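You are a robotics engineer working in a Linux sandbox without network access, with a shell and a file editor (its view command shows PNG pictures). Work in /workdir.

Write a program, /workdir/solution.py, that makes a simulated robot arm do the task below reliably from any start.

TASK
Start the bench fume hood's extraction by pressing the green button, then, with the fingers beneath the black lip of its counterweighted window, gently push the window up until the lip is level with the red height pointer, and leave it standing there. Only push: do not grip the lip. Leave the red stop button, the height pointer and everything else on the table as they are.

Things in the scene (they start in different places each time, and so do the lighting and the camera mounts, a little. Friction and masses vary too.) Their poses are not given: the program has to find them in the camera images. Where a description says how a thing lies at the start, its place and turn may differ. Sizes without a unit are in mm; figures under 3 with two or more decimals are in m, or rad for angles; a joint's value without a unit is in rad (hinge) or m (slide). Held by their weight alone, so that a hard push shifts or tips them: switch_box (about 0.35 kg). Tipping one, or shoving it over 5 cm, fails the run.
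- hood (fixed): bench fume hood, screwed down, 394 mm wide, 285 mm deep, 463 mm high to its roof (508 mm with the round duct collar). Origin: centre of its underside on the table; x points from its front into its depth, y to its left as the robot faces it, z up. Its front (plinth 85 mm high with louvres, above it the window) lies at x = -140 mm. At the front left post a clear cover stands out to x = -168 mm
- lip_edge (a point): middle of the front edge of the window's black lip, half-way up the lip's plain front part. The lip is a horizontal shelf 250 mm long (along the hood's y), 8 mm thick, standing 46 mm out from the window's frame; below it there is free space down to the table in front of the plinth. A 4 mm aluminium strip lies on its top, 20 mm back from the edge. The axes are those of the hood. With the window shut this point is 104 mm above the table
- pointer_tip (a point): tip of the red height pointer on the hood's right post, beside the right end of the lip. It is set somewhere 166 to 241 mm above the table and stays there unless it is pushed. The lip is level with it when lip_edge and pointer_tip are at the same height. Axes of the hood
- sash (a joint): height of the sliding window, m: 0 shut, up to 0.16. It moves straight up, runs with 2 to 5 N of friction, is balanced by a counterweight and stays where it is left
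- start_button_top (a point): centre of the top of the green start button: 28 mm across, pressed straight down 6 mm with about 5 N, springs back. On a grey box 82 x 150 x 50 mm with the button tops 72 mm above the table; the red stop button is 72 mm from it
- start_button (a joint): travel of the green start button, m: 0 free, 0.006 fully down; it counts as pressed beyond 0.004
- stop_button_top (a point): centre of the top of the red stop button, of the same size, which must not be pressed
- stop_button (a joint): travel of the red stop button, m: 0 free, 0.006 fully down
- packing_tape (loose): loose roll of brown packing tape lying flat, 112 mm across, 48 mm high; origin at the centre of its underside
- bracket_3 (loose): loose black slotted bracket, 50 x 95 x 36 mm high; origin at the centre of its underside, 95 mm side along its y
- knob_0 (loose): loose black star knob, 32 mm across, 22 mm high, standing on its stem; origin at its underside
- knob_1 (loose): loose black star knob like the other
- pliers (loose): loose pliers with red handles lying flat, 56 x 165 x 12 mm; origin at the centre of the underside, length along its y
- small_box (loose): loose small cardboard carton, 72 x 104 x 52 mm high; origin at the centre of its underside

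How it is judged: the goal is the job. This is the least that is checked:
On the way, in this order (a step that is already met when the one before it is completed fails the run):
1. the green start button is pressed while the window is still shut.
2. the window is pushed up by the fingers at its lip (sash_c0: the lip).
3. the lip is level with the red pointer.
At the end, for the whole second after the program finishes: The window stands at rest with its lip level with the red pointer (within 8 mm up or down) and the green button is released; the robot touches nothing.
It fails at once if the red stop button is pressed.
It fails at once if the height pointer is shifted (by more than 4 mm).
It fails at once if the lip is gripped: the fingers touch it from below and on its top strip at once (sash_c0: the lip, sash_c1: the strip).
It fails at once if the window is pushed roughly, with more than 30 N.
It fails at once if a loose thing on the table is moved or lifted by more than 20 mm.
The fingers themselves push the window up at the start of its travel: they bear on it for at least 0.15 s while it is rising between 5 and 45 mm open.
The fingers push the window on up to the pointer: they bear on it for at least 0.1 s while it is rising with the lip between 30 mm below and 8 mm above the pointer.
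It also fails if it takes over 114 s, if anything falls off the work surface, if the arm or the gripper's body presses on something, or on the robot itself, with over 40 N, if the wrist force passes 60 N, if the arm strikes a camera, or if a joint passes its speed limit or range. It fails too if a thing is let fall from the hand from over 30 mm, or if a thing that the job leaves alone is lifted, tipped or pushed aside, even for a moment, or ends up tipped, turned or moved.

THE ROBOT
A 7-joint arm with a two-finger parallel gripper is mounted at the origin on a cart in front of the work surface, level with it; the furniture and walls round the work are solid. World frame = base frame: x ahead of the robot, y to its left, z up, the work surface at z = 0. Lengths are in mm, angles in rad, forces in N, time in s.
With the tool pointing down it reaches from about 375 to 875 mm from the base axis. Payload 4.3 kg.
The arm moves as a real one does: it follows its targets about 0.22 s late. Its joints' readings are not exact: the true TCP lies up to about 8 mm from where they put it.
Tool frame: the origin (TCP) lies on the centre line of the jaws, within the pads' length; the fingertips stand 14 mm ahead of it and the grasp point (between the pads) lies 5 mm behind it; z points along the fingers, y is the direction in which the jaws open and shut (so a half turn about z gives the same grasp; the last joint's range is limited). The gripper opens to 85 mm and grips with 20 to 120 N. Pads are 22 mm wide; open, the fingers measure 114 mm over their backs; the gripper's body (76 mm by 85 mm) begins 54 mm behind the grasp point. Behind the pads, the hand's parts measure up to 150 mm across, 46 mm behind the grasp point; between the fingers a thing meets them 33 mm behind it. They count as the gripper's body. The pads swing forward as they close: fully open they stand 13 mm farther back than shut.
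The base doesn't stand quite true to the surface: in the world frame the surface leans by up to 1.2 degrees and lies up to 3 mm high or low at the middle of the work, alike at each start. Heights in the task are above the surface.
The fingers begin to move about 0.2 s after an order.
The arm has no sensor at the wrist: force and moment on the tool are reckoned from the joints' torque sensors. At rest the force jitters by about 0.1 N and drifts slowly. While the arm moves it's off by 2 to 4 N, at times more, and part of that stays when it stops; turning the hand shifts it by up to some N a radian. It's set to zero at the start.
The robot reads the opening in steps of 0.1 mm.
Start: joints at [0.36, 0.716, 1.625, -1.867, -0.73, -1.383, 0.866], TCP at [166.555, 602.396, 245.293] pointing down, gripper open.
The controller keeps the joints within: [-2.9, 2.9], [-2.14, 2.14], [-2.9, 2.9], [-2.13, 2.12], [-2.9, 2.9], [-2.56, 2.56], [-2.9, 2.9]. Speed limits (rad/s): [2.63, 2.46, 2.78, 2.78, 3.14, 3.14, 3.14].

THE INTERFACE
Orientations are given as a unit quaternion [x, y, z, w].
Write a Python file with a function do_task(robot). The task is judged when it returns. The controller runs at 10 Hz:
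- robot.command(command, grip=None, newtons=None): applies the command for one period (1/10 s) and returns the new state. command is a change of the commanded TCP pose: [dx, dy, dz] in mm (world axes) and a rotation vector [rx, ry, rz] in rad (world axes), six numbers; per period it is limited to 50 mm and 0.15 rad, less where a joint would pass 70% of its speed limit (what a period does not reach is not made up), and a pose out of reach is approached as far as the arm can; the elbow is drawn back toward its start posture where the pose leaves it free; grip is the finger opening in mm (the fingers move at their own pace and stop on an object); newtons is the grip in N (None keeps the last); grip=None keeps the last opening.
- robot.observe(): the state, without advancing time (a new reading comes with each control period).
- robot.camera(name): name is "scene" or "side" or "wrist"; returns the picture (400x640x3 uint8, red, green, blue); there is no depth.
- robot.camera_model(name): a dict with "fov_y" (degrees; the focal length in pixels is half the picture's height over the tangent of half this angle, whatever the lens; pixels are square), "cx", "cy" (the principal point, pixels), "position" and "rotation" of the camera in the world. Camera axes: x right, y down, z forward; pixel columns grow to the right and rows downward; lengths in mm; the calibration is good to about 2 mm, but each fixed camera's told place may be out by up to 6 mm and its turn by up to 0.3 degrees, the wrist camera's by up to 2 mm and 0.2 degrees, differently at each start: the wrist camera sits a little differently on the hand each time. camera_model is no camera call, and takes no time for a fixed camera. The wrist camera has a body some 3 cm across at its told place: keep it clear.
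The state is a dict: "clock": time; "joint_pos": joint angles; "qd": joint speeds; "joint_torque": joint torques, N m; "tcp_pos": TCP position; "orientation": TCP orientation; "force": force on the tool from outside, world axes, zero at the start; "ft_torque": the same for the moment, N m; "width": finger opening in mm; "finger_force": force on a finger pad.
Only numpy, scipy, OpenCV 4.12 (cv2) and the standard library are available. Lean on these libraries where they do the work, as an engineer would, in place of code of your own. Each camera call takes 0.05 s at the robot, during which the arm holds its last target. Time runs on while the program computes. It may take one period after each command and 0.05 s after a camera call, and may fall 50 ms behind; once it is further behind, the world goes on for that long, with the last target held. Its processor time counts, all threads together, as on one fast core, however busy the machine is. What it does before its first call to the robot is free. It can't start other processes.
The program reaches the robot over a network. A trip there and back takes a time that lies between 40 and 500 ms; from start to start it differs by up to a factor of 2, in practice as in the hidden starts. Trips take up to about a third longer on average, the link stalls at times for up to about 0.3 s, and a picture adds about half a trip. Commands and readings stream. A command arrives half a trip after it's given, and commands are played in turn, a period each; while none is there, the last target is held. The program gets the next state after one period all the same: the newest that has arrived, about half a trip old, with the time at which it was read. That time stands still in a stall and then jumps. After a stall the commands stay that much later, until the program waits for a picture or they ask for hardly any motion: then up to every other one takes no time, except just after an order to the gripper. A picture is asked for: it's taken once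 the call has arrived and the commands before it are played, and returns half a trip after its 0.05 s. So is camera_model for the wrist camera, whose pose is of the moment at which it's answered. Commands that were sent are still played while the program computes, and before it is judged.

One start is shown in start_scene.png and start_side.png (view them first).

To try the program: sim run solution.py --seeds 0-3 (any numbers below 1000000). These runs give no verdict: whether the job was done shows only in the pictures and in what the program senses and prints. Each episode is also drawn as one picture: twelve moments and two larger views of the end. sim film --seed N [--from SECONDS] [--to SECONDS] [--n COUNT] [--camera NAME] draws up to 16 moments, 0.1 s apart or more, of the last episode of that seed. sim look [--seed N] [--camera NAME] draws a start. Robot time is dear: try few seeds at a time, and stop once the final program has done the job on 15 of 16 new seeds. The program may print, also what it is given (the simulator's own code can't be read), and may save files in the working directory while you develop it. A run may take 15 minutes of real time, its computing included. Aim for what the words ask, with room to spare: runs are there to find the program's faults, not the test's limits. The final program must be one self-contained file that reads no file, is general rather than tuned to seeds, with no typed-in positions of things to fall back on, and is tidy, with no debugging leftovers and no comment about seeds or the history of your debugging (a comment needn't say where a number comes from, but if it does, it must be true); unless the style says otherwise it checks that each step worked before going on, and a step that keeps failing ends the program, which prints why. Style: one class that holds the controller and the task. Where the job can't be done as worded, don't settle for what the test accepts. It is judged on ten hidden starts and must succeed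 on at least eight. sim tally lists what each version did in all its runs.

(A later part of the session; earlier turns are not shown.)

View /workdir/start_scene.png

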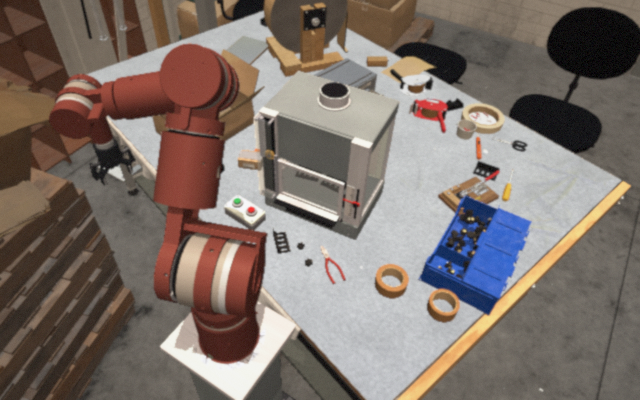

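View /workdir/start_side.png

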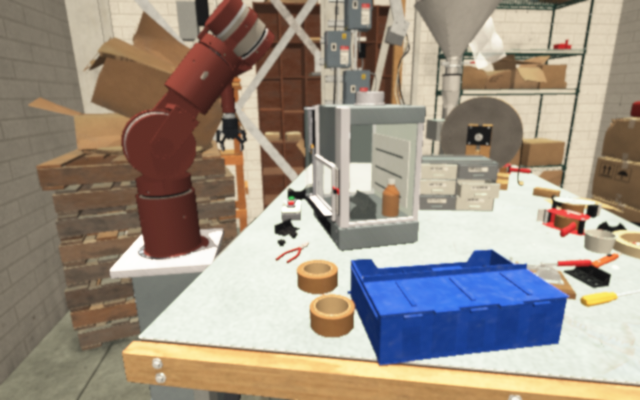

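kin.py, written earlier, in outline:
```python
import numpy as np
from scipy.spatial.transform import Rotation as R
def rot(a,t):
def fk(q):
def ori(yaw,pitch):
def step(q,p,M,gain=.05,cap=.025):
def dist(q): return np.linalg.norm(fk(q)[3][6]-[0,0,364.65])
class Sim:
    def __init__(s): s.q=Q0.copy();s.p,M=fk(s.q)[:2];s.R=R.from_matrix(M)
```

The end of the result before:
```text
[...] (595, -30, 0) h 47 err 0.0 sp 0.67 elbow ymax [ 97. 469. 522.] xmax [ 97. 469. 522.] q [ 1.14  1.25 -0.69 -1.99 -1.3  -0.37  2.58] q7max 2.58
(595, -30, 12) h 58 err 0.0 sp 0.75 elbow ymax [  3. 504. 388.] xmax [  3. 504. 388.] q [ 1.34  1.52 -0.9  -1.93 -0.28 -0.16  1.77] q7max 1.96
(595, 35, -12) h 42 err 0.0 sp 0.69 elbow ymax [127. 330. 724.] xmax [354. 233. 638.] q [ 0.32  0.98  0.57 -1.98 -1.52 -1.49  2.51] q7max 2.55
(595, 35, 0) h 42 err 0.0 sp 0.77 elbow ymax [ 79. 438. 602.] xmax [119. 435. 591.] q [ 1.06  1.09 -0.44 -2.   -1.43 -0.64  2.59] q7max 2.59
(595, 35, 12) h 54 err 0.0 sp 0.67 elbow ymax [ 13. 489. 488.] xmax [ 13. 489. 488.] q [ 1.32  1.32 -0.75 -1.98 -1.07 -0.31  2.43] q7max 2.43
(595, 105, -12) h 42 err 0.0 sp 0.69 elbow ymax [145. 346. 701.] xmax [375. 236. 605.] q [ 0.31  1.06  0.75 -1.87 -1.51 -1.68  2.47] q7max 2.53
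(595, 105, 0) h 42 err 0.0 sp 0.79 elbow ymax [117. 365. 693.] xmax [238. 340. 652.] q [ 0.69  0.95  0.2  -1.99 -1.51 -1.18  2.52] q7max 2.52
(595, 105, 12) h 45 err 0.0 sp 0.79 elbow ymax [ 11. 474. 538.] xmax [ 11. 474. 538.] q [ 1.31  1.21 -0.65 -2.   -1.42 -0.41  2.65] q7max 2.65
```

```bash
cd /workdir; cat > solution.py <<'E'
"""Start the fume hood's extraction, then push its window up to the red pointer.

Lengths are in mm, angles in rad.  The "lip frame" has the hood's axes and its
origin at the middle of the lip's front edge.  A lip pose is the array
[x, y, z, yaw, tilt], the tilt being about the hood's x axis.

The arm cannot fold far enough to point straight at the hood, so the shut
fingers come in obliquely from the left and go beneath the lip's left end.
"""
from types import SimpleNamespace

import cv2
import numpy as np
from scipy.ndimage import gaussian_filter1d, map_coordinates
from scipy.optimize import least_squares
from scipy.spatial.transform import Rotation


class FumeHoodTask:
    PERIOD = 0.1
    UP = np.array([0.0, 0.0, 1.0])

    # The robot
    FINGERTIP = 14.0                # ahead of the TCP
    PAD_HALF_WIDTH = 11.0
    WRIST_TO_TIP = 373.0
    SHOULDER = np.array([0.0, 0.0, 365.0])
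    EASY_REACH = 500.0              # shoulder to wrist; nearer, the elbow swings far out
    HAND_OUTLINE = np.array([(0, 400), (220, 285), (265, 280), (280, 236), (370, 236),
                             (385, 280), (430, 285), (640, 400)])   # shut, in the wrist picture

    # The things
    BUTTON_HEIGHT = 72.0
    BUTTON_DIAMETER = 28.0
    LIP_HEIGHT = 104.0
    LIP_HALF_LENGTH = 125.0
    LIP_HALF_THICKNESS = 4.0
    STRIP_SETBACK = 20.0
    POINTER_X = 46.0                # the pointer's bar, in the lip frame
    POINTER_Y = (-160.0, -130.0)
    POINTER_RISE = (62.0, 137.0)    # its range above the shut lip

    # The plan
    TRAVEL_HEIGHT = 240.0
    TRAVEL_X = 345.0
    PRESS_HEADING = np.radians(65)
    PRESS_PITCH = np.radians(66)
    PUSH_HEADINGS = np.radians(np.arange(42, 55))
    PUSH_PITCH = np.radians(32)
    PUSH_ROLL = np.radians(22)
    PUSH_SPOT = np.array([12.0, 107.0, 0.0])    # the fingertips' upper edge, in the lip frame
    LEVEL_TOLERANCE = 4.0

    def __init__(self, robot):
        self.robot = robot
        mount = robot.camera_model("wrist")
        self.state = robot.observe()
        self.pos, self.rot = self.measured_pose()      # from here on, the commanded pose
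        self.mount_pos = self.rot.inv().apply(mount["position"] - self.pos)
        self.mount_rot = self.rot.inv() * Rotation.from_quat(mount["rotation"])
        self.wrist_model = mount
        self.fresh = True

    # ------------------------------------------------------------------ the task

    def run(self):
        scene = self.look("scene")
        lip = self.find_lip(scene, near=np.array([600.0, 0.0, self.LIP_HEIGHT, 0.0, 0.0]),
                            span=200.0, turn=np.radians(24))
        button = self.find_button(scene)
        self.fold_elbow()
        self.start_extraction(lip, button)
        self.raise_window(lip)

    def start_extraction(self, lip, button):
        if button is None:
            button = self.search_for_button(lip)
        side = np.sign(self.to_lip(lip, button)[1])
        rot = self.press_orientation(lip, side)
        self.travel(button + 110 * self.UP, rot)
        for _ in range(3):
            button = self.aim_at_button(button, rot)
            pressed = self.press(button, rot)
            self.move(button + 110 * self.UP, rot)
            if pressed:
                print("green button pressed")
                return
        raise RuntimeError("the green button did not give way")

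    def raise_window(self, lip):
        rot = self.push_orientation(lip)
        self.travel(self.from_lip(lip, [-85, 130, 120]), rot)
        lip, rise = self.survey(lip, rot)
        for _ in range(3):
            lip = self.push_up(lip, rise, rot)
            lip, rise = self.check_level(lip, rot)
            if abs(rise) <= self.LEVEL_TOLERANCE:
                print(f"window raised; the lip stands {-rise:+.1f} mm from the pointer")
                return
            if rise < 0:
                raise RuntimeError(f"the lip stands {-rise:.1f} mm above the pointer")
        raise RuntimeError(f"the lip stays {rise:.1f} mm below the pointer")

    # ------------------------------------------------------------------ the button

    def press_orientation(self, lip, side):
        """Lean the hand away from the hood, so that the wrist clears its roof."""
        return self.orientation(lip[3] - side * self.PRESS_HEADING, self.PRESS_PITCH)

    def search_for_button(self, lip):
        """Look down on either side of the hood, for when the arm hides the button."""
        for side in (1, -1):
            self.travel(self.from_lip(lip, [-120, 300 * side, 150]),
                        self.press_orientation(lip, side))
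            button = self.find_button(self.look("wrist"))
            if button is not None:
                return button
        raise RuntimeError("no green button in sight")

    def aim_at_button(self, button, rot):
        """Close in on the button with the camera straight above it."""
        overhang = rot.apply(self.mount_pos - [0, 0, self.FINGERTIP]) * [1, 1, 0]
        button = self.find_button(self.look("wrist"))
        if button is not None:
            self.move(button - overhang + 35 * self.UP, rot)
            button = self.find_button(self.look("wrist"), height_from_size=True)
        if button is None:
            raise RuntimeError("the wrist camera lost the green button")
        return button

    def press(self, button, rot):
        """Press until the button bottoms; True if its spring was felt on the way."""
        # The fingertips' lower edge does the pressing.
        self.move(button + rot.apply([self.PAD_HALF_WIDTH, 0, 0]) + 12 * self.UP, rot)
        lowest = self.pos[2] - 28
        heights, forces = [], []
        speed, bottomed = 3.0, False
        while self.pos[2] > lowest and not bottomed:
            self.step(self.pos - self.fresh * speed * self.PERIOD * self.UP, rot)
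            heights.append(self.state["tcp_pos"][2])
            forces.append(self.state["force"][2])
            # The force reading shifts as the arm sets off, so it is zeroed on the move.
            if heights[0] - heights[-1] < 2.0:
                zero = np.mean(forces[-3:])
            if forces[-1] - zero > 1.8:
                speed = 0.8      # arm and stop are stiff, and the readings come late
            bottomed = forces[-1] - zero > 9.0
        self.step(self.pos + 2 * self.UP, rot)
        before_stop = np.array(heights) - heights[-1]
        spring = np.array(forces)[(before_stop > 1.5) & (before_stop < 4.0)] - zero
        self.move(self.pos_of_tip() + 15 * self.UP, rot, settle=False)
        return bottomed and spring.size > 0 and np.median(spring) > 1.0

    def find_button(self, view, height_from_size=False):
        """The top of the green button, or None."""
        red, green, blue = np.moveaxis(view.image.astype(float), 2, 0)
        mask = (green > 1.3 * red + 6) & (green > 1.15 * blue + 4)
        _, _, stats, centres = cv2.connectedComponentsWithStats(mask.astype(np.uint8))
        best, best_misfit = None, 0.6
        for area, centre in zip(stats[1:, cv2.CC_STAT_AREA], centres[1:]):
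            ray = self.rays(view, centre)
            if area < 8 or ray[2] > -0.3:
                continue
            distance = (self.BUTTON_HEIGHT - view.origin[2]) / ray[2]
            spot = view.origin + distance * ray
            # Diameter of a level disc that covers this many pixels
            pixel_area = (distance / view.focal) ** 2 * (ray @ view.axes[:, 2]) ** 3 / -ray[2]
            size = np.sqrt(4 / np.pi * area * pixel_area) / self.BUTTON_DIAMETER
            if np.hypot(*spot[:2]) < 900 and abs(size - 1) < best_misfit:
                best_misfit = abs(size - 1)
                if height_from_size:
                    spot = view.origin + np.clip(distance / size, distance - 6, distance + 6) * ray
                best = spot
        return best

    # ------------------------------------------------------------------ the window

    def push_orientation(self, lip):
        """The least oblique approach that leaves the wrist in easy reach."""
        for heading in self.PUSH_HEADINGS:
            rot = self.orientation(lip[3] - heading, self.PUSH_PITCH, -self.PUSH_ROLL)
            wrist = self.contact_pose(lip, rot) - rot.apply([0, 0, self.WRIST_TO_TIP])
            if np.linalg.norm(wrist - self.SHOULDER) > self.EASY_REACH:
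                break
        return rot

    def contact_pose(self, lip, rot):
        """Fingertip position at which the pads just touch the lip's underside."""
        tip = self.from_lip(lip, self.PUSH_SPOT) - rot.apply([self.PAD_HALF_WIDTH, 0, 0])
        upper_face = [(self.PAD_HALF_WIDTH, y, z) for y in (-7, 0, 7) for z in np.arange(-37, 0, 0.5)]
        x, y, z = self.to_lip(lip, tip + rot.apply(upper_face)).T
        highest = z[(x >= 0) & (y <= self.LIP_HALF_LENGTH)].max()
        return tip - (highest + self.LIP_HALF_THICKNESS) * self.UP

    def survey(self, lip, rot):
        """Locate the shut lip from two viewpoints; return it and the rise to the pointer."""
        views = [self.look("wrist")]
        lip = self.find_lip(views[0], near=lip, span=45.0, turn=np.radians(6))
        lip, _ = self.fit_lip(views, lip, doubt=[15, 15, 6, 0.05, 0.01])
        self.move(self.from_lip(lip, [-100, 160, 20]), rot)
        views.append(self.look("wrist"))
        lip, shifts = self.fit_lip(views, lip, doubt=[15, 15, 10, 0.05, 0.02])
        rises = [self.pointer_rise(view, lip + shift) for view, shift in zip(views, shifts)]
        rises = [rise for rise in rises if rise is not None]
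        low, high = self.POINTER_RISE
        if not rises or np.ptp(rises) > 6 or not low - 8 < np.mean(rises) < high + 8:
            raise RuntimeError(f"no sure sight of the pointer (rises {np.round(rises, 1)})")
        return lip, np.mean(rises)

    def push_up(self, lip, rise, rot):
        """Slip the fingers beneath the lip, raise it by `rise`, withdraw; return its new pose."""
        stand_off = self.from_lip(lip, [-32, 14, 10]) - lip[:3]
        self.move(self.contact_pose(lip, rot) + stand_off, rot, speed=120)
        lip, _ = self.fit_lip([self.look("wrist")], lip, doubt=[2, 2, 2, 0.002, 0.002])
        goal = lip[2] + rise
        self.move(self.contact_pose(lip, rot) - 4 * self.UP, rot, speed=25, max_force=12)

        # Stop short first: the window can be pushed on, but not drawn back.
        if rise > 20:
            self.move(self.contact_pose(lip, rot) + (rise - 12) * self.UP, rot, speed=35, max_force=18)
            expected = lip + [0, 0, rise - 12, 0, 0]
            lip, _ = self.fit_lip([self.look("wrist")], expected, doubt=[1.5, 1.5, 6, 0.002, 0.002])
            if abs(lip[2] - expected[2]) > 9:
                raise RuntimeError("the window did not follow the fingers")
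            bearing = self.pos_of_tip()
        else:
            bearing = self.contact_pose(lip, rot)
        self.move(bearing + (goal - lip[2]) * self.UP, rot, speed=15, max_force=18)

        self.move(self.pos_of_tip() - 4 * self.UP, rot, speed=25, settle=False)
        self.move(self.pos_of_tip() + stand_off, rot, speed=60, settle=False)
        return np.r_[lip[:2], goal, lip[3:]]

    def check_level(self, lip, rot):
        """Stand back and measure how far the lip still lies below the pointer."""
        self.move(self.from_lip(lip, [-85, 130, 70]), rot)
        view = self.look("wrist")
        lip, _ = self.fit_lip([view], lip, doubt=[2, 2, 6, 0.002, 0.002])
        rise = self.pointer_rise(view, lip)
        if rise is None:
            raise RuntimeError("the pointer is out of sight")
        return lip, rise

    def find_lip(self, view, near, span, turn):
        """Coarse lip pose: a black bar with a light strip behind it, in a plan of the view."""
        cell, margin = 3.0, 150.0
        light = np.log(view.image.max(axis=2).astype(np.float32) + 12)
        colour = np.ptp(view.image, axis=2) / (view.image.max(axis=2) + np.float32(30))
        ticks = np.arange(-span - margin, span + margin, cell)
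        inner = np.abs(ticks) <= span
        grid = np.stack(np.meshgrid(ticks, ticks, [self.LIP_HALF_THICKNESS], indexing="ij"), axis=-1)
        grid = grid.reshape(-1, 3)
        best, best_score = None, 0.35
        for yaw in near[3] + np.arange(-turn, turn + 1e-6, np.radians(2)):
            pose = np.r_[near[:3], yaw, 0.0]
            pixels = self.project(view, self.from_lip(pose, grid)).astype(np.float32)
            pixels = pixels.reshape(len(ticks), len(ticks), 2)
            plan, tint = (cv2.remap(layer, pixels, None, cv2.INTER_LINEAR, borderMode=cv2.BORDER_REPLICATE)
                          for layer in (light, colour))
            black, strip = np.roll(plan, -4, axis=0), np.roll(plan, -11, axis=0)
            evidence = np.tanh((strip - black) / 1.5) - np.roll(tint, -4, axis=0) - np.roll(tint, -11, axis=0)
            score = cv2.blur(evidence, (int(2 * self.LIP_HALF_LENGTH / cell), 3))[inner][:, inner]
            i, j = np.unravel_index(score.argmax(), score.shape)
            if score[i, j] > best_score:
                best_score = score[i, j]
                best = np.r_[self.from_lip(pose, [ticks[inner][i], ticks[inner][j], 0]), yaw, 0.0]
        if best is None:
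            raise RuntimeError("the window's lip is not in sight")
        return best

    def fit_lip(self, views, guess, doubt):
        """Fit the lip's outline to wrist views; `doubt` is how far off `guess` may be.

        The joints' readings are inexact, so each earlier view may see the lip slightly
        shifted.  Returns the pose in the last view and the shift in each view.
        """
        def shifts(values):
            return np.pad(values[5:].reshape(-1, 3), ((0, 1), (0, 2)))

        def misfits(values, edges):
            return [np.sum((self.project(view, self.from_lip(values[:5] + shift, e.points))
                            - e.pixels) * e.normals, axis=1)
                    for view, shift, e in zip(views, shifts(values), edges)]

        def residuals(values, edges):
            return np.concatenate(misfits(values, edges) + [(values[:5] - guess) / doubt, values[5:] / 1.5])

        values = np.r_[guess, np.zeros(3 * len(views) - 3)]
        for window in (14, 8, 4):
            edges = [self.trace_lip(view, values[:5] + shift, window)
                     for view, shift in zip(views, shifts(values))]
            values = least_squares(residuals, values, args=(edges,), loss="soft_l1",
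                                   x_scale="jac", max_nfev=12).x
        fitting = edges[-1].points[np.abs(misfits(values, edges)[-1]) < 1.5]
        at_left_end = np.sum(fitting[:, 1] == self.LIP_HALF_LENGTH)
        if len(fitting) < 25 or at_left_end < 3:
            raise RuntimeError("the lip's outline does not fit the wrist picture")
        return values[:5], shifts(values)

    def trace_lip(self, view, lip, window):
        """Find the borders of the black lip within `window` pixels of where `lip` puts them."""
        end, top, back = self.LIP_HALF_LENGTH, self.LIP_HALF_THICKNESS, self.STRIP_SETBACK
        borders = [  # from, to, samples, direction out of the black
            ((back, 6 - end, top), (back, end - 6, top), 36, (1, 0, 0)),    # along the strip
            ((4, -end, top), (back - 3, -end, top), 8, (0, -1, 0)),         # right end
            ((back + 4, end, top), (back + 20, end, top), 8, (0, 0, 1)),    # left end, under the strip
            ((4, end, -top), (back + 4, end, -top), 6, (0, 0, -1)),         # left end, underside
        ]
        light = view.image.max(axis=2).astype(np.float32)
        usable = np.zeros(light.shape, np.uint8)
        usable[3:-3, 3:-3] = 1
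        cv2.fillPoly(usable, [self.HAND_OUTLINE], 0)
        offsets = np.arange(-window - 2, window + 2.1, 0.25)
        points, pixels, normals = [], [], []
        for start, stop, count, outward in borders:
            line = np.linspace(start, stop, count)
            drawn = self.project(view, self.from_lip(lip, line))
            along = (drawn[-1] - drawn[0]) / np.linalg.norm(drawn[-1] - drawn[0])
            normal = np.array([-along[1], along[0]])
            normal *= np.sign((self.project(view, self.from_lip(lip, line[0] + outward)) - drawn[0]) @ normal)
            probes = (drawn[:, None] + offsets[:, None] * normal).transpose(2, 0, 1)[::-1]
            profile = gaussian_filter1d(map_coordinates(light, probes, order=1, mode="nearest"), 2, axis=1)
            inside, outside = profile[:, :-16], profile[:, 16:]
            slope = np.gradient(profile, axis=1)[:, 8:-8]
            is_peak = (slope >= np.roll(slope, 1, axis=1)) & (slope >= np.roll(slope, -1, axis=1))
            contrast = (outside + 8) / (inside + 8) * is_peak * map_coordinates(usable, probes, order=0)[:, 8:-8]
            contrast[:, [0, -1]] = 0
            found = contrast.max(axis=1) > 1.4
            points.append(line[found])
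            pixels.append((drawn + offsets[8 + contrast.argmax(axis=1)][:, None] * normal)[found])
            normals.append(np.tile(normal, (found.sum(), 1)))
        return SimpleNamespace(points=np.vstack(points), pixels=np.vstack(pixels), normals=np.vstack(normals))

    def pointer_rise(self, view, lip):
        """Height of the red pointer above the lip, or None."""
        red, green, blue = np.moveaxis(view.image.astype(float), 2, 0)
        rows, columns = np.nonzero((red > 1.8 * green + 8) & (red > 1.8 * blue + 8) & (green < 1.35 * blue + 6))
        eye = self.to_lip(lip, view.origin)
        rays = self.to_lip(lip, view.origin + self.rays(view, np.c_[columns, rows])) - eye
        rays = rays[rays[:, 0] > 0.05]
        _, y, z = (eye + rays * (self.POINTER_X - eye[0]) / rays[:, :1]).T
        on_pointer = (y > self.POINTER_Y[0]) & (y < self.POINTER_Y[1]) & (z > -25) & (z < self.POINTER_RISE[1] + 20)
        return np.median(z[on_pointer]) if on_pointer.sum() >= 10 else None

    # ------------------------------------------------------------------ frames and cameras

    @staticmethod
    def orientation(heading, pitch, roll=0.0):
        """Fingers toward `heading` and `pitch` below level; unrolled, the camera is on top."""
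        level = Rotation.from_matrix([[0, 0, 1], [0, -1, 0], [1, 0, 0]])
        return Rotation.from_euler("ZYX", [heading, pitch, roll]) * level

    @staticmethod
    def lip_axes(lip):
        return Rotation.from_euler("ZX", lip[3:]).as_matrix()

    def from_lip(self, lip, points):
        return lip[:3] + np.asarray(points) @ self.lip_axes(lip).T

    def to_lip(self, lip, points):
        return (points - lip[:3]) @ self.lip_axes(lip)

    def look(self, name):
        """Take a picture, with the camera's pose and optics."""
        image = self.robot.camera(name)
        self.state = self.robot.observe()
        if name == "wrist":
            model = self.wrist_model
            pos, rot = self.measured_pose()
            origin, turn = pos + rot.apply(self.mount_pos), rot * self.mount_rot
        else:
            model = self.robot.camera_model(name)
            origin, turn = model["position"], Rotation.from_quat(model["rotation"])
        return SimpleNamespace(image=image, origin=origin, axes=turn.as_matrix(),
                               focal=image.shape[0] / 2 / np.tan(np.radians(model["fov_y"]) / 2),
                               centre=np.array([model["cx"], model["cy"]]))

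    @staticmethod
    def project(view, points):
        local = (points - view.origin) @ view.axes
        return view.centre + view.focal * local[..., :2] / np.maximum(local[..., 2:], 1.0)

    @staticmethod
    def rays(view, pixels):
        flat = (pixels - view.centre) / view.focal
        rays = flat @ view.axes[:, :2].T + view.axes[:, 2]
        return rays / np.linalg.norm(rays, axis=-1, keepdims=True)

    # ------------------------------------------------------------------ motion

    def measured_pose(self):
        return np.array(self.state["tcp_pos"]), Rotation.from_quat(self.state["orientation"])

    def pos_of_tip(self):
        return self.pos + self.rot.apply([0, 0, self.FINGERTIP])

    def step(self, pos, rot):
        """Command a TCP pose for one period, with the fingers shut."""
        change = np.r_[pos - self.pos, (rot * self.rot.inv()).as_rotvec()]
        state = self.robot.command(change, grip=0, newtons=40)
        self.fresh = state["clock"] > self.state["clock"]
        self.state, self.pos, self.rot = state, pos, rot

    def glide(self, pos, rot, speed, max_force):
        """Take the TCP smoothly along a line; on meeting resistance, back off and give up."""
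        start, start_rot, zero = self.pos, self.rot, self.state["force"]
        turn = (rot * start_rot.inv()).as_rotvec()
        seconds = np.pi / 2 * max(np.linalg.norm(pos - start) / speed, np.linalg.norm(turn) / 0.9)
        phases = np.linspace(0, np.pi, int(seconds / self.PERIOD) + 4)
        path = [(start + share * (pos - start), Rotation.from_rotvec(share * turn) * start_rot)
                for share in (1 - np.cos(phases)) / 2]
        for index, pose in enumerate(path[1:], 1):
            self.step(*pose)
            if np.linalg.norm(self.state["force"] - zero) > max_force:
                for earlier in path[index::-1][:15]:
                    self.step(*earlier)
                raise RuntimeError("the hand met unexpected resistance")

    def settle(self):
        """Wait for the arm to come to rest; True if it stands at the commanded pose."""
        still = 0
        for _ in range(60):
            before = self.measured_pose()[0]
            self.step(self.pos, self.rot)
            if self.fresh:
                pos, rot = self.measured_pose()
                still = still + 1 if np.linalg.norm(pos - before) < 0.25 else 0
                if still >= 2 and np.linalg.norm(pos - self.pos) < 2.5 and (rot * self.rot.inv()).magnitude() < 0.01:
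                    return True
                if still >= 10:
                    break
        return False

    def move(self, tip, rot, speed=200.0, max_force=30.0, settle=True):
        """Bring the fingertips to `tip`, making up for what the controller left out."""
        pos = tip - rot.apply([0, 0, self.FINGERTIP])
        for _ in range(3):
            self.glide(pos, rot, speed, max_force)
            if not settle or self.settle():
                return
            self.pos, self.rot = self.measured_pose()
        raise RuntimeError(f"the arm cannot reach {np.round(tip)}")

    def fold_elbow(self):
        """Draw the hand in before swinging round: the elbow then takes its most compact posture."""
        bearing = np.arctan2(self.pos[1], self.pos[0]) - 0.25
        self.move(np.array([470 * np.cos(bearing), 470 * np.sin(bearing), self.TRAVEL_HEIGHT]),
                  self.orientation(bearing, np.pi / 2), speed=160, settle=False)

    def travel(self, tip, rot):
        """Move to `tip`; a change of sides goes above the clutter, well in front of the hood."""
        side = np.sign(self.pos[1])
        if np.sign(tip[1]) != side:
            for y in (170 * side, -170 * side):
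                self.move(np.array([self.TRAVEL_X, y, self.TRAVEL_HEIGHT]),
                          self.orientation(0.0, np.pi / 2), speed=250, settle=False)
        self.move(tip, rot)


def do_task(robot):
    try:
        FumeHoodTask(robot).run()
    except RuntimeError as error:
        print("stopped:", error)
E
cat > t1.py <<'E'
import pickle,glob,cv2,time,numpy as np
from types import SimpleNamespace as N
from solution import *
import kin
np.set_printoptions(precision=2,suppress=True,linewidth=170)
T=FumeHoodTask.__new__(FumeHoodTask)
def V(im,m): return N(image=im,origin=m['position'],axes=Rotation.from_quat(m['rotation']).as_matrix(),focal=200/np.tan(np.radians(m['fov_y'])/2),centre=np.array([m['cx'],m['cy']]))
if __name__=='__main__':
  print((T.orientation(.3,.5,-.2)*(kin.ori(.3,.5)*Rotation.from_rotvec([0,0,-.2])).inv()).magnitude())
  for f in sorted(glob.glob('d/s_*')):
    v=V(*pickle.load(open(f,'rb'))['scene']);t=time.process_time()
    l=T.find_lip(v,np.array([600,0,104,0,0.]),200,np.radians(24));b=T.find_button(v);print(l,b,None if b is None else T.to_lip(l,b),round(time.process_time()-t,2))
  L,P=pickle.load(open(sorted(glob.glob('d/g_*'))[-1],'rb'));W={i:V(P[i][1],P[i][2]) for i in range(len(P))}
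  for i in (1,2,3):print(T.find_button(W[i],True))
  near=np.array([533,24,104,-.17,0])
  for ids in [(7,),(8,),(9,),(12,),(8,12),(7,9),(8,7,12,9)]:
    t=time.process_time();l=T.find_lip(W[ids[0]],near,45,np.radians(6));vs=[W[i] for i in ids]
    l1,_=T.fit_lip(vs[:1],l,[15,15,6,.05,.01]);l2,sh=T.fit_lip(vs,l1,[15,15,10,.05,.02])
    print(ids,l[:4],l2[:3],np.degrees(l2[3:]),sh[:,:3].ravel(),np.array([T.pointer_rise(v,l2+s) for v,s in zip(vs,sh)]),round(time.process_time()-t,2))
  out=[];sh_=[]
  for v,s in zip(vs,sh):
    e=T.trace_lip(v,l2+s,4);r=((T.project(v,T.from_lip(l2+s,e.points))-e.pixels)*e.normals).sum(1);print(r[::3],r[-22:])
    y,z=np.meshgrid(np.arange(-115,-200,-.2),np.arange(150,95,-.2));uv=T.project(v,T.from_lip(l2+s,np.stack([y*0+46,y,z],-1))).astype('f4');im=cv2.remap(v.image,uv,None,cv2.INTER_CUBIC)
    im[::50]=0;im[:,25::50]=0;out.append(im)
  cv2.imwrite('m.png',np.vstack([np.hstack(out[:2]),np.hstack(out[2:])])[...,::-1])
E
OMP_NUM_THREADS=1 python3 t1.py
```

View /workdir/m.png

```text
7.318806362944029e-17
[531.82  22.18 104.    -0.17   0.  ] [ 346.84 -235.65   72.  ] [-137.39 -286.03  -32.  ] 0.17
[556.15 -21.95 104.     0.17   0.  ] [373.02 332.85  72.  ] [-118.73  381.21  -32.  ] 0.13
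[451.54  67.86 104.     0.03   0.  ] [ 509.16 -284.76   72.  ] [  45.27 -354.41  -32.  ] 0.13
[542.45  57.57 104.    -0.14   0.  ] [536.67 425.4   72.  ] [-56.92 363.45 -32.  ] 0.13
[505.23  26.87 104.    -0.17   0.  ] [ 354.42 -258.93   72.  ] [ -98.88 -307.64  -32.  ] 0.17
[512.12  19.18 104.    -0.07   0.  ] [ 459.35 -324.24   72.  ] [ -28.69 -346.26  -32.  ] 0.16
[504.61  76.38 104.    -0.03   0.  ] [416.88 252.75  72.  ] [-93.83 173.21 -32.  ] 0.15
[476.73  23.01 104.    -0.1    0.  ] [464.67 270.59  72.  ] [-37.88 244.97 -32.  ] 0.13
[511.82  31.03 104.     0.14   0.  ] [ 445.02 -322.34   72.  ] [-115.33 -340.64  -32.  ] 0.13
[479.99  60.79 104.     0.1    0.  ] None None 0.12
[585.91 -21.25 104.    -0.14   0.  ] [ 418.51 -275.39   72.  ] [-130.4  -274.97  -32.  ] 0.12
[484.03 -24.23 104.    -0.17   0.  ] [ 424.73 -250.15   72.  ] [ -19.17 -232.79  -32.  ] 0.13
[504.81   5.3  104.    -0.14   0.  ] [500.19 365.35  72.  ] [-54.68 355.9  -32.  ] 0.13
[501.24  41.66 104.     0.14   0.  ] [441.76 298.01  72.  ] [-23.23 262.13 -32.  ] 0.13
[551.32  15.17 104.    -0.1    0.  ] [ 507.49 -257.49   72.  ] [ -15.09 -275.75  -32.  ] 0.13
[473.93 108.54 104.    -0.17   0.  ] [ 415.34 -330.7    72.  ] [  18.57 -442.74  -32.  ] 0.14
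[ 358.94 -237.74   77.42]
[ 361.57 -234.29   74.15]
[ 360.28 -234.06   72.37]
(7,) [535.03  35.83 104.    -0.17] [541.88  23.43  97.24] [-10.68   0.56] [0. 0. 0.] [126.57] 0.13
(8,) [534.52  32.87 104.    -0.17] [543.51  26.26  97.19] [-11.25  -0.32] [0. 0. 0.] [125.72] 0.12
(9,) [534.52  32.87 104.    -0.17] [539.12  23.91 102.4 ] [-9.87  1.04] [0. 0. 0.] [126.04] 0.12
(12,) [534.22  29.87 104.    -0.2 ] [543.13  21.67  98.94] [-10.45   0.62] [0. 0. 0.] [126.96] 0.15
(8, 12) [534.52  32.87 104.    -0.17] [541.66  24.28 100.56] [-10.37   0.88] [ 0.05  2.86 -0.18  0.    0.    0.  ] [125.3  126.12] 0.24
(7, 9) [535.03  35.83 104.    -0.17] [540.45  21.97 100.6 ] [-10.43   0.61] [ 1.15  1.6  -2.84  0.    0.    0.  ] [125.97 126.68] 0.2
(8, 7, 12, 9) [534.52  32.87 104.    -0.17] [540.8   21.53 100.18] [-10.55   0.55] [ 1.37  5.35 -0.68  0.96  1.76 -2.75  2.24  0.23 -1.14  0.    0.    0.  ] [125.34 126.2  126.71 126.93] 0.24
[ 0.    0.    0.25  0.    0.    0.    0.    0.    0.    0.   -0.25  0.25  0.    0.   -1.   -1.   -0.75 -1.75 -1.75] [ 0.25  0.25  0.    0.    0.    0.25  0.   -0.25 -1.   -1.   -0.75 -0.75 -1.   -0.75 -0.75 -0.75 -2.   -1.75 -1.75 -1.75 -2.   -1.75]
[ 0.25  0.25  0.    0.    0.    0.   -0.25  0.    0.    0.    0.    0.    0.25  0.25  0.   -0.25  0.   -0.75 -0.75] [ 0.   -0.25 -0.25  0.25  0.25  0.25  0.25  0.25  0.    0.    0.   -0.5  -0.25  0.    0.    0.   -0.25 -0.5  -0.75 -2.   -0.75 -0.75]
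[ 0.    0.    0.    0.   -0.25 -0.5   0.5  -0.25  0.5  -1.5   0.25  0.25  0.25  0.25  0.25 -0.5  -0.5  -1.   -3.75 -0.25] [ 0.25  0.25  0.25  0.25  0.25  0.25  0.25  0.25 -0.75 -0.5  -0.5  -0.25 -0.5  -0.75 -0.75 -1.   -3.25 -1.   -3.75 -0.25 -0.25 -0.25]
[-0.25 -0.25  0.    0.    0.   -0.5   0.25  0.25  0.25 -1.    0.25  0.75 -0.25  0.   -0.25 -0.25 -0.25 -0.75 -1.  ] [ 0.75  0.5   0.75 -0.25 -0.5  -0.25  0.   -0.25 -0.25 -0.25  0.   -0.75 -0.25  0.   -0.25 -0.25 -0.25 -0.75 -0.75 -1.5  -1.   -1.  ]
```

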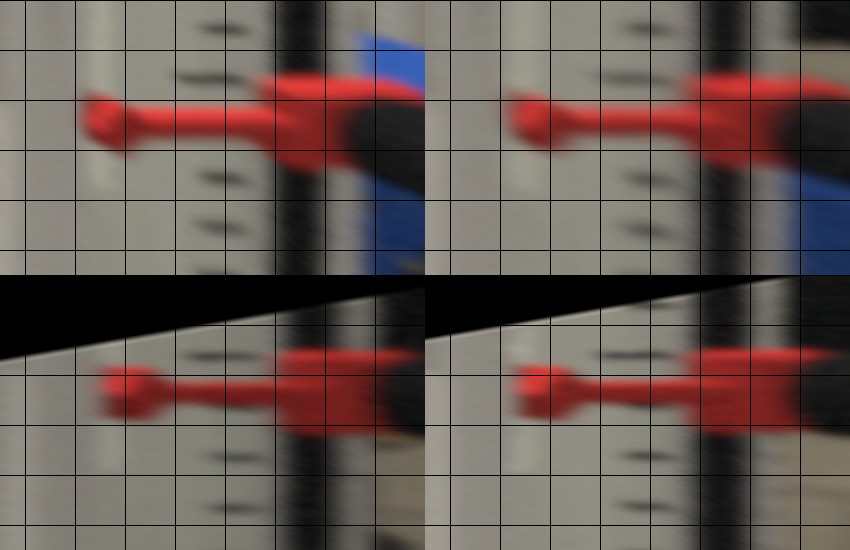

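```bash
cd /workdir; cat > wrap.txt <<'E'


import pickle, time, os
np.set_printoptions(precision=1, suppress=True, linewidth=170)
class Dev(FumeHoodTask):
    def __init__(s, r):
        s.log=[];s.views=[];s.ev=[];super().__init__(r)
    def say(s,*a): print('%5.1f'%s.state['clock'],*a)
    def step(s,p,r): super().step(p,r);s.log.append((s.state,p))
    def look(s,n): v=super().look(n);v.t=s.state['clock'];v.lip=None;s.views.append(v);return v
    def fit_lip(s,views,guess,doubt):
        l,sh=super().fit_lip(views,guess,doubt);views[-1].lip=l;s.say('lip',l[:3],np.degrees(l[3:]),'moved',s.to_lip(guess,l[:3]),sh[:-1,:3].ravel());return l,sh
    def pointer_rise(s,v,l): r=super().pointer_rise(v,l);s.say('rise',r and round(r,1));return r
    def press(s,b,r):
        n=len(s.log);ok=super().press(b,r);F=np.array([l[0]['force'][2] for l in s.log[n:]]);i=F.argmax();st=s.log[n+i][0]
        z=(st['tcp_pos']+r.apply([-11,0,14]))[2];s.say('press',b,ok,'top by touch %.1f'%(z+6),'peak %.1f'%(F[i]-F[0]));return ok
    def push_orientation(s,l): r=super().push_orientation(l);d=r.apply([0,0,1]);s.say('heading',np.degrees(l[3]-np.arctan2(d[1],d[0])).round(),l[:2]);return r
    def contact_pose(s,l,r): c=super().contact_pose(l,r);s.ev.append((s.state['clock'],c-r.apply([0,0,14])));return c
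    def settle(s):
        ok=super().settle()
        if not ok:s.say('resync',s.state['tcp_pos']-s.pos,(s.measured_pose()[1]*s.rot.inv()).magnitude().round(3))
        return ok
def do_task(robot):
    t=Dev(robot)
    try: t.run()
    except RuntimeError as e: print('stopped:',e)
    finally:
        name=f'd/r_{int(time.time()*1000)}.pkl';print(name);pickle.dump((t.log,t.views,t.ev),open(name,'wb'))
E
cat > rv.py <<'E'
import sys,pickle,glob,cv2,numpy as np
from t1 import T
f=sys.argv[1] if len(sys.argv)>1 else sorted(glob.glob('d/r_*'))[-1]
log,views,ev=pickle.load(open(f,'rb'));I=[]
for v in views[1:]:
    im=v.image.copy()
    if v.lip is not None:
        for seg in [[(20,-125,4),(0,-125,4),(0,-125,-4),(0,125,-4),(46,125,-4)],[(20,-125,4),(20,125,4),(46,125,4)]]:
            cv2.polylines(im,[(T.project(v,T.from_lip(v.lip,np.array(seg,float)))*8).astype('i4')],False,(0,255,0),1,cv2.LINE_AA,3)
    I.append(im)
while len(I)%3:I.append(I[0]*0)
cv2.imwrite('m.png',np.vstack([np.hstack(I[i:i+3]) for i in range(0,len(I),3)])[:,:,::-1])
np.set_printoptions(precision=1,suppress=True)
if len(sys.argv)<3:
  t0,c=ev[-1]
  for s,p in log:
    if t0-.5<s['clock']<t0+3.5:print(round(s['clock'],1),s['tcp_pos']-c,s['force'])
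E
cat solution.py wrap.txt > dev.py; sim run dev.py --seeds 0; python3 rv.py
```

View /workdir/m.png

```text
seed 0: ran (57.78 s, 0.15 s of it while the program computed)
  peaks (forces smoothed over 0.04 s; joint_speed as a share of its limit): {'wrist_N': 16.72, 'joint_speed': 0.46}
  printed:
     23.2 press [ 361.5 -233.2   66. ] True top by touch 74.5 peak 12.2
    green button pressed
     25.7 heading 42.0 [531.8  22.2]
     34.7 lip [543.   26.4  96.3] [-11.    0.2] moved [10.3 -5.9 -7.7] []
     37.1 lip [542.7  23.6  98.5] [-10.6   0.6] moved [ 0.2 -2.8  2.3] [-0.2  3.2 -1.1]
     37.1 rise 125.6
     37.1 rise None
     40.1 lip [541.7  23.7 100.1] [-10.6   0.6] moved [-1.  -0.   1.6] []
     50.0 lip [540.5  24.6 213.2] [-10.6   0.6] moved [-1.3  0.6 -0.5] []
     56.4 lip [541.7  25.8 224.1] [-10.6   0.6] moved [ 1.   1.4 -1.6] []
     56.4 rise 1.2
    window raised; the lip stands -1.2 mm from the pointer
    d/r_1799221891265.pkl
seed 0 drawn, picture: /workdir/pics/film_23_0.png
1 run
43.3 [ 1.4  2.  -3.6] [ 4.5 -9.4  6.6]
43.4 [ 1.4  2.  -3.4] [ 4.3 -9.   6.1]
43.5 [ 0.7  1.2 -3.5] [ 4.5 -8.8  6.3]
43.6 [ 0.2  0.5 -3.7] [ 4.1 -8.9  6.3]
43.7 [ 0.1  0.3 -3.7] [ 4.1 -8.7  6.5]
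43.8 [ 0.1  0.4 -3.6] [ 4.2 -8.8  6.5]
43.9 [ 0.1  0.4 -3.6] [ 4.2 -8.9  6.4]
44.0 [ 0.   0.3 -3.6] [ 4.3 -9.   6.5]
44.1 [ 0.   0.2 -3.6] [ 4.3 -9.1  6.4]
44.2 [-0.   0.2 -3.6] [ 4.2 -9.   6.4]
44.3 [-0.   0.2 -3.4] [ 4.1 -9.1  6.2]
44.4 [-0.   0.2 -3. ] [ 4.  -9.2  6.1]
44.5 [-0.   0.2 -2.5] [ 4.1 -9.2  5.8]
44.6 [-0.   0.2 -1.8] [ 3.9 -9.3  6.1]
44.7 [ 0.   0.2 -0.8] [ 3.5 -9.   5.9]
44.8 [0.1 0.3 0.3] [ 3.4 -9.5  5.7]
44.9 [0.2 0.5 1.5] [  3.3 -11.4   1.4]
45.0 [0.2 0.6 2.9] [  2.7 -12.4   1.3]
45.1 [0.4 0.6 4.5] [ -0.5 -13.5   1.4]
45.2 [0.4 0.5 6.3] [ -0.4 -12.5   1.2]
45.3 [0.4 0.5 8.2] [ -0.8 -12.    0.9]
45.4 [ 0.3  0.5 10.2] [ -0.5 -10.2   1.7]
45.5 [ 0.3  0.4 12.4] [-1.  -9.2  1.2]
45.6 [ 0.3  0.3 14.7] [-0.9 -7.2  1.1]
45.7 [ 0.4  0.3 17.1] [-2.  -5.5  1.6]
45.8 [ 0.4  0.2 19.5] [-3.5 -4.   1.9]
45.9 [ 0.4  0.2 22.1] [-4.7 -1.5  2. ]
46.0 [ 0.4  0.2 24.8] [-5.  -1.2  1.1]
46.1 [ 0.4  0.2 27.7] [-5.2 -0.7  2.1]
46.2 [ 0.5  0.1 30.6] [-6.7  0.2  1.8]
46.3 [ 0.5  0.1 33.6] [-7.8  1.9  1.5]
46.4 [ 0.5 -0.  36.7] [-6.8  0.3  1.4]
46.5 [ 0.6 -0.3 39.7] [-6.5  0.2  1. ]
46.6 [ 0.6 -0.4 43.3] [-5.8 -0.5  1.5]
46.7 [ 0.7 -0.6 46.6] [-5.4 -0.6  1.4]
46.8 [ 0.7 -0.8 49.9] [-4.6 -0.5  1.9]
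46.9 [ 0.8 -1.  53.3] [-4.7 -0.2  2. ]
47.0 [ 0.8 -1.1 56.7] [-4.9 -0.1  1.7]
47.1 [ 0.7 -1.  60.1] [-4.1 -0.2  1.7]
47.2 [ 0.7 -1.  63.7] [-5.2  0.3  2. ]
```

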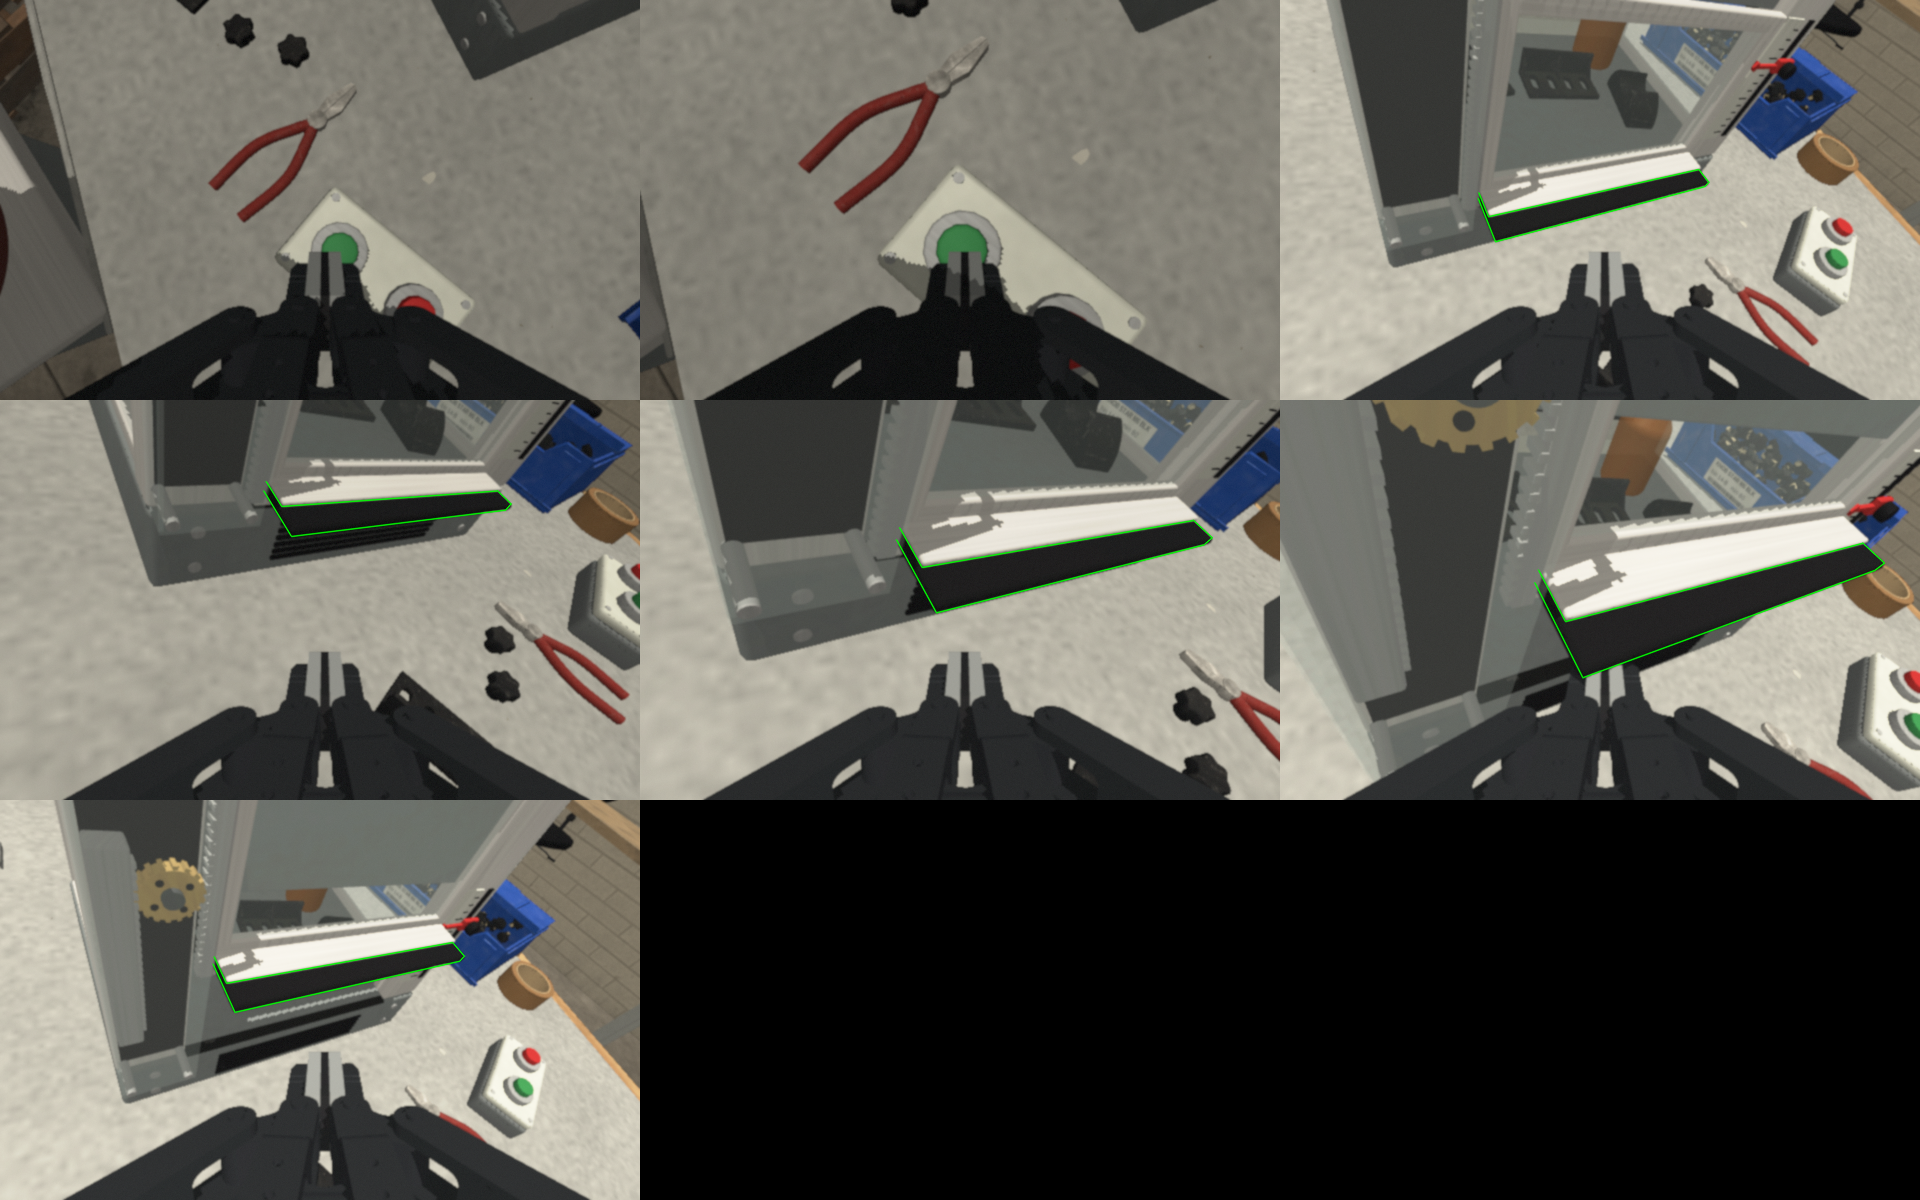

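```bash
cd /workdir; python3 - <<'E'
s=open('solution.py').read()
def rep(a,b):
    global s
    assert s.count(a)==1,a
    s=s.replace(a,b)
rep("""        self.travel(button + 110 * self.UP, rot)
        for _ in range(3):
            button = self.aim_at_button(button, rot)
            pressed = self.press(button, rot)
            self.move(button + 110 * self.UP, rot)
""","""        stand_off = rot.apply([0, 0, -125])
        self.travel(button + stand_off, rot)
        for _ in range(3):
            button = self.aim_at_button(rot)
            pressed = self.press(button, rot)
            self.move(button + stand_off, rot)
""")
rep("""    def aim_at_button(self, button, rot):
        \"\"\"Close in on the button with the camera straight above it.\"\"\"
        overhang = rot.apply(self.mount_pos - [0, 0, self.FINGERTIP]) * [1, 1, 0]
""","""    def aim_at_button(self, rot):
        \"\"\"Locate the button, then again from close by, where it shows just ahead of the fingers.\"\"\"
""")
rep("button - overhang + 35 * self.UP","button + rot.apply([-15, 0, -45])")
rep("+ 12 * self.UP, rot)\n        lowest = self.pos[2] - 28","+ 15 * self.UP, rot)\n        lowest = self.pos[2] - 32")
rep("distance - 6, distance + 6","distance - 10, distance + 10")
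rep("PUSH_SPOT = np.array([12.0, 107.0, 0.0])    # the fingertips' upper edge, in the lip frame\n","PUSH_SPOT = np.array([13.0, 107.0, 0.0])    # the fingertips' upper edge, in the lip frame\n    EASE_OUT = 0.025                # per mm of rise, so that the sloping pads never wedge in\n")
rep("[-100, 160, 20]","[-115, 160, 50]")
a=s.index("        self.move(self.contact_pose(lip, rot) - 4 * self.UP");b=s.index("        self.move(self.pos_of_tip() - 4 * self.UP")
s=s[:a]+'''        bearing = self.contact_pose(lip, rot)
        self.move(bearing - 4 * self.UP, rot, speed=25, max_force=12)

        # Stop short and measure first: the window can be pushed on, but not drawn back.
        lift = self.lip_axes(lip) @ [-self.EASE_OUT, 0, 1]
        if rise > 20:
            bearing = bearing + (rise - 12) * lift
            self.move(bearing, rot, speed=35, max_force=20)
            expected = lip + [0, 0, rise - 14, 0, 0]
            lip, _ = self.fit_lip([self.look("wrist")], expected, doubt=[1.5, 1.5, 6, 0.002, 0.002])
            if abs(lip[2] - expected[2]) > 10:
                raise RuntimeError("the window did not follow the fingers")
        self.move(bearing + (goal - lip[2]) * lift, rot, speed=15, max_force=20)

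'''+s[b:]
open('solution.py','w').write(s)
w=open('wrap.txt').read()
w=w.replace("    def settle(s):","""    def glide(s,p,r,speed,mf):
        n=len(s.log);z=s.state['force'];super().glide(p,r,speed,mf);F=np.array([l[0]['force']-z for l in s.log[n:]]);i=np.linalg.norm(F,axis=1).argmax()
        if mf<25 or np.linalg.norm(F[i])>15:s.say('force',F[i],'limit',mf)
    def settle(s):""")
open('wrap.txt','w').write(w)
E
cat solution.py wrap.txt > dev.py; sim run dev.py --seeds 6-9
```

```text
seed 6: ran (52.12 s, 0.31 s of it while the program computed)
  peaks (forces smoothed over 0.04 s; joint_speed as a share of its limit): {'wrist_N': 12.91, 'joint_speed': 0.46}
  printed:
     22.8 press [417.2 255.7  62.1] True top by touch 70.7 peak 11.6
     23.9 force [  3.   -3.4 -15.8] limit 30.0
    green button pressed
     25.4 heading 42.0 [504.6  76.4]
     28.9 lip [507.6  74.1  97.3] [-2.9  0.2] moved [ 9.1 -5.  -6.7] []
     31.4 lip [507.1  73.2  99.4] [-2.5  0.7] moved [-0.4 -1.   2.1] [-0.4  1.7 -0.5]
     31.4 rise 139.5
     31.4 rise None
     34.1 lip [506.5  72.9 101. ] [-2.5  0.7] moved [-0.6 -0.3  1.6] []
     36.7 force [-1.7  1.2 -2.4] limit 12
     43.4 force [-10.6   4.1  -3.4] limit 20
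     44.4 lip [505.5  74.  227.7] [-2.5  0.7] moved [-1.1  1.1  1.2] []
     46.0 force [ 1.5 -2.1 -0.3] limit 20
     50.7 lip [506.   75.  238.9] [-2.5  0.7] moved [ 0.5  1.  -1.6] []
     50.7 rise 0.5
    window raised; the lip stands -0.5 mm from the pointer
    d/r_1799222107958.pkl
seed 7: stopped at 28.17 s: the program stopped with an error, or used up its computing time (28.17 s, 0.12 s of it while the program computed)
  peaks (forces smoothed over 0.04 s; joint_speed as a share of its limit): {'wrist_N': 15.44, 'joint_speed': 0.63}
  printed:
    Traceback (most recent call last):
      File "/workdir/dev.py", line 493, in do_task
        try: t.run()
             ~~~~~^^
      File "/workdir/dev.py", line 74, in run
        self.raise_window(lip)
        ~~~~~~~~~~~~~~~~~^^^^^
      File "/workdir/dev.py", line 94, in raise_window
        self.travel(self.from_lip(lip, [-85, 130, 120]), rot)
        ~~~~~~~~~~~^^^^^^^^^^^^^^^^^^^^^^^^^^^^^^^^^^^^^^^^^^
      File "/workdir/dev.py", line 458, in travel
        self.move(tip, rot)
        ~~~~~~~~~^^^^^^^^^^
      File "/workdir/dev.py", line 440, in move
        if not settle or self.settle():
                         ~~~~~~~~~~~^^
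      File "/workdir/dev.py", line 489, in settle
        if not ok:s.say('resync',s.state['tcp_pos']-s.pos,(s.measured_pose()[1]*s.rot.inv()).magnitude().round(3))
                                                          ^^^^^^^^^^^^^^^^^^^^^^^^^^^^^^^^^^^^^^^^^^^^^^^^^^^^
    AttributeError: 'float' object has no attribute 'round'
     21.8 press [475.8 280.5  62.1] True top by touch 71.0 peak 15.2
     22.9 force [  2.3   1.4 -17.7] limit 30.0
    green button pressed
     24.1 heading 48.0 [476.7  23. ]
    d/r_1799222030753.pkl
seed 8: stopped at 67.84 s: the program stopped with an error, or used up its computing time (67.84 s, 0.24 s of it while the program computed)
  peaks (forces smoothed over 0.04 s; joint_speed as a share of its limit): {'wrist_N': 25.93, 'joint_speed': 0.62}
  printed:
    Traceback (most recent call last):
      File "/workdir/dev.py", line 493, in do_task
        try: t.run()
             ~~~~~^^
      File "/workdir/dev.py", line 74, in run
        self.raise_window(lip)
        ~~~~~~~~~~~~~~~~~^^^^^
      File "/workdir/dev.py", line 97, in raise_window
        lip = self.push_up(lip, rise, rot)
      File "/workdir/dev.py", line 229, in push_up
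        self.move(bearing + (goal - lip[2]) * lift, rot, speed=15, max_force=20)
        ~~~~~~~~~^^^^^^^^^^^^^^^^^^^^^^^^^^^^^^^^^^^^^^^^^^^^^^^^^^^^^^^^^^^^^^^
      File "/workdir/dev.py", line 440, in move
        if not settle or self.settle():
                         ~~~~~~~~~~~^^
      File "/workdir/dev.py", line 489, in settle
        if not ok:s.say('resync',s.state['tcp_pos']-s.pos,(s.measured_pose()[1]*s.rot.inv()).magnitude().round(3))
                                                          ^^^^^^^^^^^^^^^^^^^^^^^^^^^^^^^^^^^^^^^^^^^^^^^^^^^^
    AttributeError: 'float' object has no attribute 'round'
     25.7 press [ 441.7 -318.7   65.7] True top by touch 75.7 peak 13.9
     26.8 force [  1.5   2.6 -14.7] limit 30.0
    green button pressed
     28.5 heading 54.0 [511.8  31. ]
     36.9 lip [511.1  41.8  95.6] [6.8 0.3] moved [ 9.8 -4.3 -8.4] []
     39.4 lip [510.4  40.5  97.2] [7.1 0.9] moved [-0.9 -1.1  1.6] [-0.2  1.7  0.1]
     39.4 rise 130.9
     39.4 rise None
     43.3 lip [509.5  40.4  98.7] [7.1 0.9] moved [-0.9 -0.   1.5] []
     45.8 force [-2.  -0.6  2.4] limit 12
     52.8 force [-8.4  5.2 -3.6] limit 20
     53.7 lip [506.5  43.7 222.8] [7.1 0.9] moved [-2.5  3.8  7.1] []
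     54.7 force [-0.3  1.1 -0.7] limit 20
     59.6 lip [508.9  42.4 224. ] [7.1 0.9] moved [ 2.2 -1.6 -5.6] []
     59.6 rise 6.3
     62.4 lip [503.   46.7 233. ] [7.1 0.9] moved [-5.4  5.1  8.9] []
     64.4 force [1.1 0.6 0.7] limit 12
     66.3 force [-13.    3.2  -2. ] limit 20
    d/r_1799222159444.pkl
seed 9: stopped at 33.42 s: the program stopped with an error, or used up its computing time (33.42 s, 0.19 s of it while the program computed)
  peaks (forces smoothed over 0.04 s; joint_speed as a share of its limit): {'wrist_N': 12.18, 'joint_speed': 0.63}
  printed:
    Traceback (most recent call last):
      File "/workdir/dev.py", line 493, in do_task
        try: t.run()
             ~~~~~^^
      File "/workdir/dev.py", line 74, in run
        self.raise_window(lip)
        ~~~~~~~~~~~~~~~~~^^^^^
      File "/workdir/dev.py", line 94, in raise_window
        self.travel(self.from_lip(lip, [-85, 130, 120]), rot)
        ~~~~~~~~~~~^^^^^^^^^^^^^^^^^^^^^^^^^^^^^^^^^^^^^^^^^^
      File "/workdir/dev.py", line 458, in travel
        self.move(tip, rot)
        ~~~~~~~~~^^^^^^^^^^
      File "/workdir/dev.py", line 440, in move
        if not settle or self.settle():
                         ~~~~~~~~~~~^^
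      File "/workdir/dev.py", line 489, in settle
        if not ok:s.say('resync',s.state['tcp_pos']-s.pos,(s.measured_pose()[1]*s.rot.inv()).magnitude().round(3))
                                                          ^^^^^^^^^^^^^^^^^^^^^^^^^^^^^^^^^^^^^^^^^^^^^^^^^^^^
    AttributeError: 'float' object has no attribute 'round'
     26.3 press [412.2 424.3  62.1] True top by touch 70.2 peak 13.7
    green button pressed
     28.5 heading 54.0 [480.   60.8]
    d/r_1799222049528.pkl
seed 6 drawn, picture: /workdir/pics/film_27_6.png
seed 7 drawn, picture: /workdir/pics/film_27_7.png
seed 8 drawn, picture: /workdir/pics/film_27_8.png
seed 9 drawn, picture: /workdir/pics/film_27_9.png
4 run
```

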